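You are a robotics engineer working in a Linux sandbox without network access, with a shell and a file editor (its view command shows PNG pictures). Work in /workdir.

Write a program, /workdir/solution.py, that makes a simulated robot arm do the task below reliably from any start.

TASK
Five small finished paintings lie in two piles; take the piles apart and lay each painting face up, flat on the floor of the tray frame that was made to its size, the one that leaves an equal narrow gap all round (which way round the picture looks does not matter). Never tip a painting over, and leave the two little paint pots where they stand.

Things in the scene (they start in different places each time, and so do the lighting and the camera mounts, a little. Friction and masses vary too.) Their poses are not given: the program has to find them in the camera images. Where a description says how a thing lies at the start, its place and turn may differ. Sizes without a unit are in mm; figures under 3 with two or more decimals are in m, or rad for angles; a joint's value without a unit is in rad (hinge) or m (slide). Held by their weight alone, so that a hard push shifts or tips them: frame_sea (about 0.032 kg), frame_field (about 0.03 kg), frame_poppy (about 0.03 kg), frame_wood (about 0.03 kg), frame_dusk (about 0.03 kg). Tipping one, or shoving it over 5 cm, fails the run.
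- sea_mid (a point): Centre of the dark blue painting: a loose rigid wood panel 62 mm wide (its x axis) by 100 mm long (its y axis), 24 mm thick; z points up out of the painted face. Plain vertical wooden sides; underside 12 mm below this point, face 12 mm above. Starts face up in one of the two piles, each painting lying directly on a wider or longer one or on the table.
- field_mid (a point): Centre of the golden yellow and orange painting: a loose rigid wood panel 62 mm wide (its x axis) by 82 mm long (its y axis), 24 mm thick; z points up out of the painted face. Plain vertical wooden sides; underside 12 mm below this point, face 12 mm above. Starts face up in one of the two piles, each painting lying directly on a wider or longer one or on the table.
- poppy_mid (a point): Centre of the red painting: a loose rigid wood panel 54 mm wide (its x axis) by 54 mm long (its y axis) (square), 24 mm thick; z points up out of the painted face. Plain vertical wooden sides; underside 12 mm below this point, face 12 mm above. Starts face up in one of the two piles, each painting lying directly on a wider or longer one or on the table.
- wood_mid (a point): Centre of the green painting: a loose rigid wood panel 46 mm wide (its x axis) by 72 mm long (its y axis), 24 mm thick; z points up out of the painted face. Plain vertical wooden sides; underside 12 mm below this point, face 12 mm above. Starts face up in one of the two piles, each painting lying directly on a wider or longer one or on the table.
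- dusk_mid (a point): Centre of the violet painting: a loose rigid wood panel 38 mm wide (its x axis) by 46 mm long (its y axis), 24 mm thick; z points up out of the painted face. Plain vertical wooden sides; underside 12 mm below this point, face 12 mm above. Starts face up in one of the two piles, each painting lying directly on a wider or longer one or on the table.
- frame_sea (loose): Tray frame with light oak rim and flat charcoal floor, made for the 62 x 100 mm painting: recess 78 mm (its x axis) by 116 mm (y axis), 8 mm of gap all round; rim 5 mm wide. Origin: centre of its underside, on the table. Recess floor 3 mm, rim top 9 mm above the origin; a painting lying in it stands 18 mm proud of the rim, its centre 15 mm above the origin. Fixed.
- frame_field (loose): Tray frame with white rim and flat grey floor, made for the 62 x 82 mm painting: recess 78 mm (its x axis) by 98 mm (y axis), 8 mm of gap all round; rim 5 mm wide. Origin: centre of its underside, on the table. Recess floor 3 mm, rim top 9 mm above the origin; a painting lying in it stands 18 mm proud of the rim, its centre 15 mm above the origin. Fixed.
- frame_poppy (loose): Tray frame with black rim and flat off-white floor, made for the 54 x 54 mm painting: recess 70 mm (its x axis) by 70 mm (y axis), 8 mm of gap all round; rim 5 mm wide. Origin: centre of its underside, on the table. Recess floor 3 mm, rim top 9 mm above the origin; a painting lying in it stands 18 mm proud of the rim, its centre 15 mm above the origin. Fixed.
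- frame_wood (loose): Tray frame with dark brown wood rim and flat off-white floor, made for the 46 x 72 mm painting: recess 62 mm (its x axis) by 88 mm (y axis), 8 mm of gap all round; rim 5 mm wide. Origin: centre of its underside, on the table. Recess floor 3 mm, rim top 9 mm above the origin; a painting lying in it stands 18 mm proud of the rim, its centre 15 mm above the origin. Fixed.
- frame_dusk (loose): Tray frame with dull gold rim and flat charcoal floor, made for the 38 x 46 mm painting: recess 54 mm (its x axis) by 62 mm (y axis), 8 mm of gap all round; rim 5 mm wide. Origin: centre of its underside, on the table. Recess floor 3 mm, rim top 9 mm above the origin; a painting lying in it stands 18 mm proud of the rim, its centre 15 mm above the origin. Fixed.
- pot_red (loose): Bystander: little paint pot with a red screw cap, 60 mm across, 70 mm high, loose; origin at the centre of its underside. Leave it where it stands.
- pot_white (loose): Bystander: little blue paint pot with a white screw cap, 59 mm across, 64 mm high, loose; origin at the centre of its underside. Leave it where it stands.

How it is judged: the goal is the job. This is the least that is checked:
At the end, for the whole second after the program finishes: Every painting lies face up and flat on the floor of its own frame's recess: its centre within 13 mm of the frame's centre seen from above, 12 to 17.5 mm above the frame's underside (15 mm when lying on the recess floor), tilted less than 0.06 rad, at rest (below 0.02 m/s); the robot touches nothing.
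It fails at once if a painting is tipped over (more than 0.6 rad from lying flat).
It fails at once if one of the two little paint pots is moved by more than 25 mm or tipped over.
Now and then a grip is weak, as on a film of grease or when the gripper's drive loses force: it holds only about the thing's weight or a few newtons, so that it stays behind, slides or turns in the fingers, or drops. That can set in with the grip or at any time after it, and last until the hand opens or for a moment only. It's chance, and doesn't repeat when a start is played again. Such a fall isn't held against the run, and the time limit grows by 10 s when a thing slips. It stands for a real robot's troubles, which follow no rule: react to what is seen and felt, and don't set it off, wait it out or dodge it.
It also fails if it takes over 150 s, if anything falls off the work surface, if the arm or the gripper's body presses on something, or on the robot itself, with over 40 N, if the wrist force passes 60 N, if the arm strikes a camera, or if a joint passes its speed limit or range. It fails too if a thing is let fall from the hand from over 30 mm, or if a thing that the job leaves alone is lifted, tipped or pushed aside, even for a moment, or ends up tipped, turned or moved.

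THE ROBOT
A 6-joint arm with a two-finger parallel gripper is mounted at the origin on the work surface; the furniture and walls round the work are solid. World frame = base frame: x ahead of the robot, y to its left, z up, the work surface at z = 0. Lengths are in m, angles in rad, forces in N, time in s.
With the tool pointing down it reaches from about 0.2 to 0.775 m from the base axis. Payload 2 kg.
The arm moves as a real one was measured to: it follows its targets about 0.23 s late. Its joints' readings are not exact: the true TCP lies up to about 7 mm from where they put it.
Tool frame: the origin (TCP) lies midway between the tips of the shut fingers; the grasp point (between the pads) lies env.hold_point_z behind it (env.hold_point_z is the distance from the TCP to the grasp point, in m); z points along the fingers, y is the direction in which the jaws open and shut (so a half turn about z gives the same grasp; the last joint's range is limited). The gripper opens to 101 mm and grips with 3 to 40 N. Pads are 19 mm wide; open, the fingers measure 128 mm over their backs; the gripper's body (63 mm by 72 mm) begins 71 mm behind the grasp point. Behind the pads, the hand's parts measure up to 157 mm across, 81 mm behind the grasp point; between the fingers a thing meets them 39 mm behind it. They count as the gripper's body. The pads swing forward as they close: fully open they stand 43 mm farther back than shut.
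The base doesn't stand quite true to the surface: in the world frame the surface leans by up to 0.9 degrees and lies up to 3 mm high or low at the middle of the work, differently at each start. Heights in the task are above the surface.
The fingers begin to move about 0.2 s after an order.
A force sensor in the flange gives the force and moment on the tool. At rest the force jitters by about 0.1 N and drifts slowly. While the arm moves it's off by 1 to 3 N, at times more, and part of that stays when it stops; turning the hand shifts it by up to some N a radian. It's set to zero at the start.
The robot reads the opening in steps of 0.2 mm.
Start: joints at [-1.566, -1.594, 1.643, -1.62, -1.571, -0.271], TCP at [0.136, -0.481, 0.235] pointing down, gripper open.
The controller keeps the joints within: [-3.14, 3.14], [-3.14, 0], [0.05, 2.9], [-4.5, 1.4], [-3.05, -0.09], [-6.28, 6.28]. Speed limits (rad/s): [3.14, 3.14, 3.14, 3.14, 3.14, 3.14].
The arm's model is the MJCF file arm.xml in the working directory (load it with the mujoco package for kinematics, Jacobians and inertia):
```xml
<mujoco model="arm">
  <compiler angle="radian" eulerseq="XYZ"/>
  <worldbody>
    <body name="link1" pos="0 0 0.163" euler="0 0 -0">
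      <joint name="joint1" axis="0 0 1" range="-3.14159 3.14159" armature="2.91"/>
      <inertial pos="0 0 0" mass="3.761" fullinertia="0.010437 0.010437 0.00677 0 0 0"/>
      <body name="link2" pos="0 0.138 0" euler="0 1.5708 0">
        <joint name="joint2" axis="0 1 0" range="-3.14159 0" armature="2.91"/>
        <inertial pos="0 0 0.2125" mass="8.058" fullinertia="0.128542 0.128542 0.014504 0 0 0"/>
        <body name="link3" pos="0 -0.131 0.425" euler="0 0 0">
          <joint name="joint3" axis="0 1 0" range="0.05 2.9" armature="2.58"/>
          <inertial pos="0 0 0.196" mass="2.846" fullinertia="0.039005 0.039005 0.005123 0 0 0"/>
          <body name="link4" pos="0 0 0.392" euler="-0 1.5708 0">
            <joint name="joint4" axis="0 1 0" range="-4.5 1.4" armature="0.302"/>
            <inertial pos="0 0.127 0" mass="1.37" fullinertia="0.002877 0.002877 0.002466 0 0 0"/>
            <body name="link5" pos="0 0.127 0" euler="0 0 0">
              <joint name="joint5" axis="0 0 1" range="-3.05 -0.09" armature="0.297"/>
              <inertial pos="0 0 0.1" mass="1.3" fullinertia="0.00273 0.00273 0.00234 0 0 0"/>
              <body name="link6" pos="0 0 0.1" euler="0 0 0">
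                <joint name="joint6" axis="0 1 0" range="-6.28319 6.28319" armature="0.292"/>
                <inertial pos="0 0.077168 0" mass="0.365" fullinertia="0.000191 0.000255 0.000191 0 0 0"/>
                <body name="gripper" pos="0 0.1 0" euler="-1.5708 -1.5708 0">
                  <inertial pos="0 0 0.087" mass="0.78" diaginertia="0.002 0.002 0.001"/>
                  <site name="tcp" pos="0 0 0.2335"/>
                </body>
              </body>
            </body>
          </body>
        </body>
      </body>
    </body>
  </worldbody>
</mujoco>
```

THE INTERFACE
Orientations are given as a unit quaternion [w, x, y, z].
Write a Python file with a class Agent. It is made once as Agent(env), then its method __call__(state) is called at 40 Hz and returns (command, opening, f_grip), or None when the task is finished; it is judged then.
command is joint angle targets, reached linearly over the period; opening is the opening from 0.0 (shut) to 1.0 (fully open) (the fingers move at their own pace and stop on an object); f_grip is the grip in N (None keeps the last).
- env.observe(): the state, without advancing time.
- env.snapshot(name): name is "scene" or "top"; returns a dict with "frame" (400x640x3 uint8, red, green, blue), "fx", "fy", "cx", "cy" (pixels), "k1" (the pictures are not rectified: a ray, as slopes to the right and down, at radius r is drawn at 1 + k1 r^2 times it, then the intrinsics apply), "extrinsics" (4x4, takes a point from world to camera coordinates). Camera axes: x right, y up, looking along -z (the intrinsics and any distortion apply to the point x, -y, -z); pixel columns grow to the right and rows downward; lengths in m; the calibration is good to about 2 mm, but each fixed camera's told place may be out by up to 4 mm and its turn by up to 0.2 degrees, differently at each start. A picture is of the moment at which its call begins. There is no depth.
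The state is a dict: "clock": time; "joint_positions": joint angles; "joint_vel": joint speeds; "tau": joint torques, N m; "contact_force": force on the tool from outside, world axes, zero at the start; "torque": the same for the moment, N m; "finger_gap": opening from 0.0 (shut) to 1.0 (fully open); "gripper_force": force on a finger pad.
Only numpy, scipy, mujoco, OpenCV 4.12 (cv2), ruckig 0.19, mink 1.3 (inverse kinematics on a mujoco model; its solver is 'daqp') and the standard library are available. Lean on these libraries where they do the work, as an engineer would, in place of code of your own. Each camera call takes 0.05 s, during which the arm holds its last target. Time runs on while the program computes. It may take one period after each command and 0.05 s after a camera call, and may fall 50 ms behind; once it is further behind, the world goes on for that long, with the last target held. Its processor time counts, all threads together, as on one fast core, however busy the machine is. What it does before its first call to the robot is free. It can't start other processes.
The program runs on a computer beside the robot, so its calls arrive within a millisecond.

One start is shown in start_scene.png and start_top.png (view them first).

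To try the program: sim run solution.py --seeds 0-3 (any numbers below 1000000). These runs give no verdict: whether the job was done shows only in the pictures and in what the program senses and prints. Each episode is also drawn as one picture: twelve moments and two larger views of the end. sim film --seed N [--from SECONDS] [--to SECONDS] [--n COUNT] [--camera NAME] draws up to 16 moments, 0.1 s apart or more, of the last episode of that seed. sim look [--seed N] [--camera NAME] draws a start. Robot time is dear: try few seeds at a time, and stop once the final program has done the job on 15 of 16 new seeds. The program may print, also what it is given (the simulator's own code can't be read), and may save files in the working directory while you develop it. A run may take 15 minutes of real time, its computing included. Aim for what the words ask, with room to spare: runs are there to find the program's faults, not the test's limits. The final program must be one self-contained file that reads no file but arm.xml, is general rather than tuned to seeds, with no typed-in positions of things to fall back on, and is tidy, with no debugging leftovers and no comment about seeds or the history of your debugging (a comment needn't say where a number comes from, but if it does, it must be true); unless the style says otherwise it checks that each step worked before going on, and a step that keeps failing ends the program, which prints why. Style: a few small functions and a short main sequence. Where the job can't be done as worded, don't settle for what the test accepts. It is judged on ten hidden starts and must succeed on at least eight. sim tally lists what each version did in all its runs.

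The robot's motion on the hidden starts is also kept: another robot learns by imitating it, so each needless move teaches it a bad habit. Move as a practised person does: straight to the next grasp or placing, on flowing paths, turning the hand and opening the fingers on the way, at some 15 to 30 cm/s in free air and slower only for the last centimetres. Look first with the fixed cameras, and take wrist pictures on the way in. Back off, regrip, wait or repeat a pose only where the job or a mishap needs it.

```bash
cd /workdir; ls -la; cat arm.xml | head -5; sim --help; nproc
```

View /workdir/start_scene.png

View /workdir/start_top.png

```text
total 768
drwxr-xr-x  3 agent agent   4096 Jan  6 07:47 .
drwxr-xr-x 23 root  root    4096 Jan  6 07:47 ..
-rw-r--r--  1 agent agent   1909 Jan  1  1970 arm.xml
drwxr-xr-x  2 agent agent   4096 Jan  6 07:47 pics
-rw-r--r--  1 agent agent 417592 Jan  1  1970 start_scene.png
-rw-r--r--  1 agent agent 351109 Jan  1  1970 start_top.png
<mujoco model="arm">
  <compiler angle="radian" eulerseq="XYZ"/>
  <worldbody>
    <body name="link1" pos="0 0 0.163" euler="0 0 -0">
      <joint name="joint1" axis="0 0 1" range="-3.14159 3.14159" armature="2.91"/>
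usage: sim [-h] {run,look,film,tally} ...

positional arguments:
  {run,look,film,tally}

options:
  -h, --help            show this help message and exit
4
```

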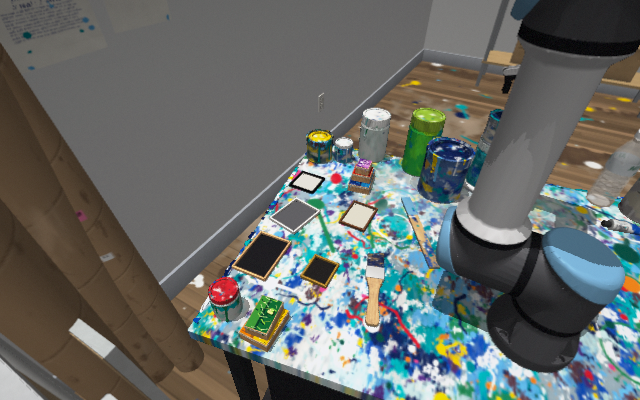

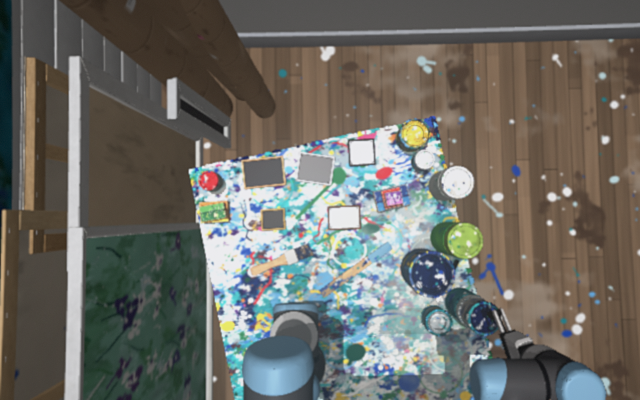

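```bash
cd /workdir; for c in run look film tally; do sim $c --help; done; ls pics; sim tally; python -c "import sys;print(sys.version)"; pip list 2>/dev/null | head -50
```

```text
usage: sim run [-h] [--seeds SEEDS] [--film] program

positional arguments:
  program

options:
  -h, --help     show this help message and exit
  --seeds SEEDS
  --film
usage: sim look [-h] [--seed SEED] [--camera CAMERA]

options:
  -h, --help       show this help message and exit
  --seed SEED
  --camera CAMERA
usage: sim film [-h] [--seed SEED] [--from START] [--to STOP] [--n N]
                [--camera CAMERA]

options:
  -h, --help       show this help message and exit
  --seed SEED
  --from START
  --to STOP
  --n N
  --camera CAMERA
usage: sim tally [-h] [program]

positional arguments:
  program

options:
  -h, --help  show this help message and exit
no runs yet
3.13.15 (main, Aug  5 2026, 12:25:43) [GCC 15.3.0]
```

```bash
cd /workdir; mkdir -p data dev; cat > dev/cap.py <<'E'
import numpy as np, pickle, time, os
class Agent:
    def __init__(s, env):
        s.env=env
        st=env.observe()
        d={n:[env.snapshot(n) for _ in range(3)] for n in('scene','top')}
        d['state']=st
        print(st, env.hold_point_z,[a for a in dir(env) if not a.startswith('_')])
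        for n in('scene','top'):
            print({k:v for k,v in d[n][0].items() if k!='frame'})
        k=len(os.listdir('/workdir/data'))
        pickle.dump(d,open('/workdir/data/c%d.pkl'%time.time_ns(),'wb'))
    def __call__(s,st): return None
E
time sim run dev/cap.py --seeds 0-1; ls -la data pics; time sim look --seed 2
```

```text
seed 0: ran (1.6 s)
  peaks (forces smoothed over 0.04 s; joint_speed as a share of its limit): {'wrist_N': 0.02, 'joint_speed': 0.0}
  printed:
    {'clock': 0.0, 'joint_positions': array([-1.566312, -1.5939  ,  1.643412, -1.6203  , -1.5708  , -0.27132 ]), 'joint_vel': array([ 5.64763980e-04, -2.34931406e-04, -4.09177695e-04, -1.04940363e-03,
           -4.22126943e-04,  5.84419837e-06]), 'tau': array([-1.11279533e-01, -2.11616613e+01, -2.25134626e+01, -2.41431611e+00,
            4.72355467e-03,  5.89581448e-03]), 'contact_force': array([0., 0., 0.]), 'torque': array([-3.00795041e-05, -4.23228232e-04,  2.56015159e-04]), 'gripper_force': 0.0, 'finger_gap': 0.9995039682539683} 0.015 ['Unreachable', 'hold_point_z', 'observe', 'snapshot']
    {'fx': 345.289006310519, 'fy': 345.289006310519, 'cx': 317.5677100800362, 'cy': 200.4177902581274, 'k1': 0.003343899484596767, 'extrinsics': array([[-0.90113859, -0.43293537, -0.02272014,  0.40714799],
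           [ 0.26211649, -0.58583062,  0.7668751 , -0.21827703],
           [-0.34531751,  0.68510543,  0.64139408, -0.66411081],
           [ 0.        ,  0.        ,  0.        ,  1.        ]])}
    {'fx': 464.8652215360682, 'fy': 464.8652215360682, 'cx': 318.0274745958271, 'cy': 192.82812950779217, 'k1': 0.04378230552705045, 'extrinsics': array([[ 0.00411111, -0.99996914, -0.00669489, -0.04110635],
           [ 0.9986536 ,  0.00375931,  0.0517384 , -0.51680429],
           [-0.05171164, -0.00689857,  0.99863823, -1.35702641],
           [ 0.        ,  0.        ,  0.        ,  1.        ]])}
seed 1: ran (1.6 s)
  peaks (forces smoothed over 0.04 s; joint_speed as a share of its limit): {'wrist_N': 0.02, 'joint_speed': 0.0}
  printed:
    {'clock': 0.0, 'joint_positions': array([-1.5663  , -1.5939  ,  1.6434  , -1.620312, -1.5708  , -0.271296]), 'joint_vel': array([-0.00023053,  0.00016199, -0.00166849,  0.00073432,  0.00026863,
            0.00085009]), 'tau': array([ 3.01173246e-01, -2.15598246e+01, -2.24791474e+01, -2.39633328e+00,
            4.17306928e-02,  1.37289539e-02]), 'contact_force': array([0., 0., 0.]), 'torque': array([0.00490546, 0.00327012, 0.00184843]), 'gripper_force': 0.0, 'finger_gap': 0.9995039682539683} 0.015 ['Unreachable', 'hold_point_z', 'observe', 'snapshot']
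    {'fx': 345.289006310519, 'fy': 345.289006310519, 'cx': 317.5677100800362, 'cy': 200.4177902581274, 'k1': 0.003343899484596767, 'extrinsics': array([[-0.8744997 , -0.48496097,  0.0079461 ,  0.44074905],
           [ 0.3182605 , -0.56138249,  0.76391096, -0.23395945],
           [-0.3660062 ,  0.67056884,  0.64527273, -0.66254435],
           [ 0.        ,  0.        ,  0.        ,  1.        ]])}
    {'fx': 464.8652215360682, 'fy': 464.8652215360682, 'cx': 318.0274745958271, 'cy': 192.82812950779217, 'k1': 0.04378230552705045, 'extrinsics': array([[-0.01928842, -0.9997785 ,  0.00842123, -0.04991373],
           [ 0.99970444, -0.01916096,  0.01496328, -0.48645186],
           [-0.0147986 ,  0.00870735,  0.99985258, -1.36891561],
           [ 0.        ,  0.        ,  0.        ,  1.        ]])}
2 run
data:
total 9016
drwxr-xr-x 2 agent agent    4096 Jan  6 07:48 .
drwxr-xr-x 5 agent agent    4096 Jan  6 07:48 ..
-rw-r--r-- 1 agent agent 4610317 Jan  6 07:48 c1799221720588986089.pkl
-rw-r--r-- 1 agent agent 4610317 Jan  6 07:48 c1799221720617125067.pkl

pics:
total 8
drwxr-xr-x 2 agent agent 4096 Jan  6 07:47 .
drwxr-xr-x 5 agent agent 4096 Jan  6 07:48 ..
picture: /workdir/pics/look_1.png

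real	0m6.862s
user	0m0.022s
sys	0m0.005s

real	0m2.285s
user	0m0.026s
sys	0m0.000s
```

```bash
cd /workdir; sed -i '/print/d;/for n in(.scene.,.top.):$/d' dev/cap.py; cat dev/cap.py; sim run dev/cap.py --seeds 2-11 | grep seed; ls data
cat > dev/view.py <<'E'
import pickle,glob,cv2,numpy as np
fs=sorted(glob.glob('data/c*.pkl'))
def proj(c,P):
    E=c['extrinsics'];p=P@E[:3,:3].T+E[:3,3]
    x=p[...,0]/-p[...,2];y=-p[...,1]/-p[...,2];k=1+c['k1']*(x*x+y*y)
    return np.stack([c['fx']*x*k+c['cx'],c['fy']*y*k+c['cy']],-1)
def ortho(c,img,z=0.005,res=0.001):
    X,Y=np.meshgrid(np.arange(.75,.15,-res),np.arange(.45,-.45,-res),indexing='ij')
    uv=proj(c,np.stack([X,Y,X*0+z],-1)).astype('f4')
    return cv2.remap(img,uv[...,0],uv[...,1],cv2.INTER_CUBIC)
if __name__=='__main__':
  rows=[]
  for f in fs:
    d=pickle.load(open(f,'rb'))
    rows.append(np.hstack([ortho(d[n][0],d[n][0]['frame']) for n in('top','scene')]))
    print(f,[np.std(d[n][0]['frame'].astype(float)-d[n][1]['frame']).round(2) for n in('top','scene')],[np.linalg.inv(d[n][0]['extrinsics'])[:3,3].round(3) for n in('top','scene')])
  for i in range(0,len(rows),3): cv2.imwrite(f'dev/o{i//3}.png',np.vstack(rows[i:i+3])[...,::-1])
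E
python dev/view.py
```

View /workdir/dev/o0.png

```text
import numpy as np, pickle, time, os
class Agent:
    def __init__(s, env):
        s.env=env
        st=env.observe()
        d={n:[env.snapshot(n) for _ in range(3)] for n in('scene','top')}
        d['state']=st
        k=len(os.listdir('/workdir/data'))
        pickle.dump(d,open('/workdir/data/c%d.pkl'%time.time_ns(),'wb'))
    def __call__(s,st): return None
seed 2: ran (1.6 s)
seed 3: ran (1.6 s)
seed 4: ran (1.6 s)
seed 5: ran (1.6 s)
seed 6: ran (1.6 s)
seed 7: ran (1.6 s)
seed 8: ran (1.6 s)
seed 9: ran (1.6 s)
seed 10: ran (1.6 s)
seed 11: ran (1.6 s)
c1799221720588986089.pkl
c1799221720617125067.pkl
c1799221737401339676.pkl
c1799221738442738634.pkl
c1799221740094957096.pkl
c1799221740151462923.pkl
c1799221745420807738.pkl
c1799221747266230898.pkl
c1799221748267534289.pkl
c1799221748661831035.pkl
c1799221752086158221.pkl
c1799221752667567327.pkl
data/c1799221720588986089.pkl [np.float64(0.92), np.float64(1.59)] [array([ 0.465, -0.047,  1.376]), array([0.217, 0.527, 0.603])]
data/c1799221720617125067.pkl [np.float64(0.92), np.float64(1.45)] [array([ 0.446, -0.049,  1.382]), array([0.195, 0.503, 0.603])]
data/c1799221737401339676.pkl [np.float64(0.94), np.float64(1.56)] [array([ 0.429, -0.07 ,  1.402]), array([0.189, 0.5  , 0.61 ])]
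data/c1799221738442738634.pkl [np.float64(0.93), np.float64(1.63)] [array([ 0.427, -0.062,  1.395]), array([0.19 , 0.515, 0.605])]
data/c1799221740094957096.pkl [np.float64(0.92), np.float64(1.54)] [array([ 0.462, -0.046,  1.377]), array([0.212, 0.531, 0.624])]
data/c1799221740151462923.pkl [np.float64(0.95), np.float64(1.66)] [array([ 0.424, -0.067,  1.402]), array([0.201, 0.527, 0.604])]
data/c1799221745420807738.pkl [np.float64(0.97), np.float64(1.48)] [array([ 0.447, -0.072,  1.405]), array([0.219, 0.533, 0.628])]
data/c1799221747266230898.pkl [np.float64(0.97), np.float64(1.55)] [array([ 0.44 , -0.055,  1.373]), array([0.177, 0.506, 0.599])]
data/c1799221748267534289.pkl [np.float64(0.95), np.float64(1.57)] [array([ 0.434, -0.048,  1.399]), array([0.198, 0.543, 0.596])]
data/c1799221748661831035.pkl [np.float64(0.92), np.float64(1.43)] [array([ 0.43 , -0.04 ,  1.393]), array([0.182, 0.527, 0.617])]
data/c1799221752086158221.pkl [np.float64(0.88), np.float64(1.49)] [array([ 0.45 , -0.06 ,  1.408]), array([0.188, 0.524, 0.603])]
data/c1799221752667567327.pkl [np.float64(0.95), np.float64(1.66)] [array([ 0.418, -0.044,  1.37 ]), array([0.179, 0.535, 0.61 ])]
```

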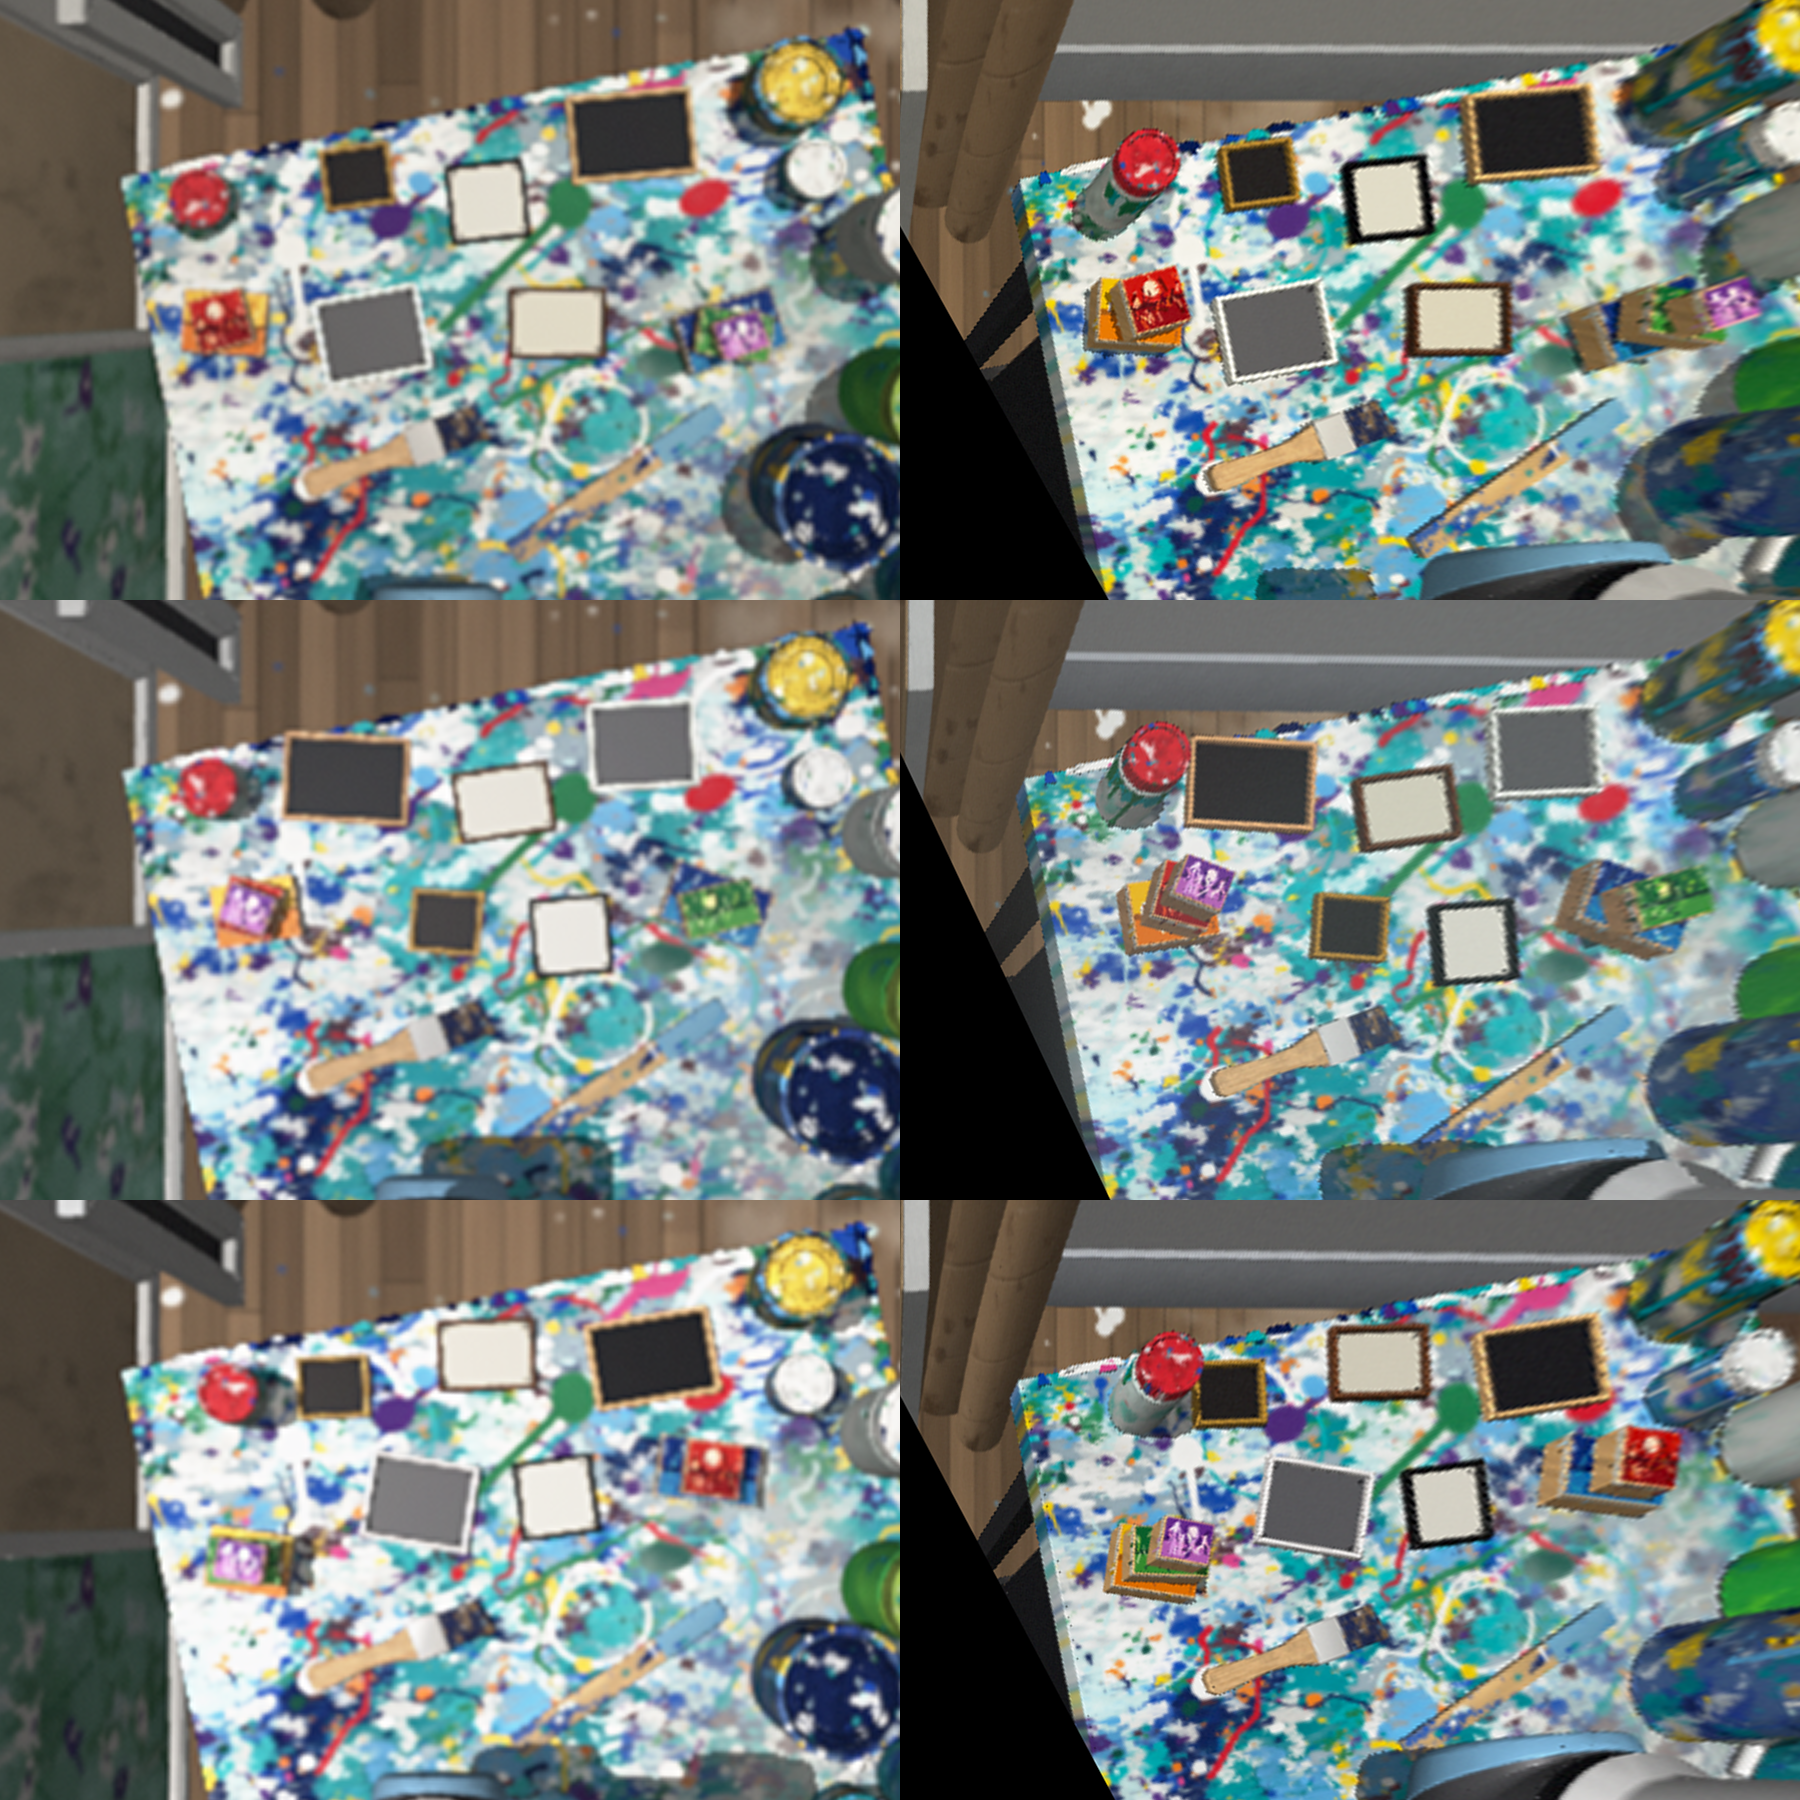

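View /workdir/dev/o1.png

View /workdir/dev/o2.png

View /workdir/dev/o3.png

View /workdir/pics/look_1.png

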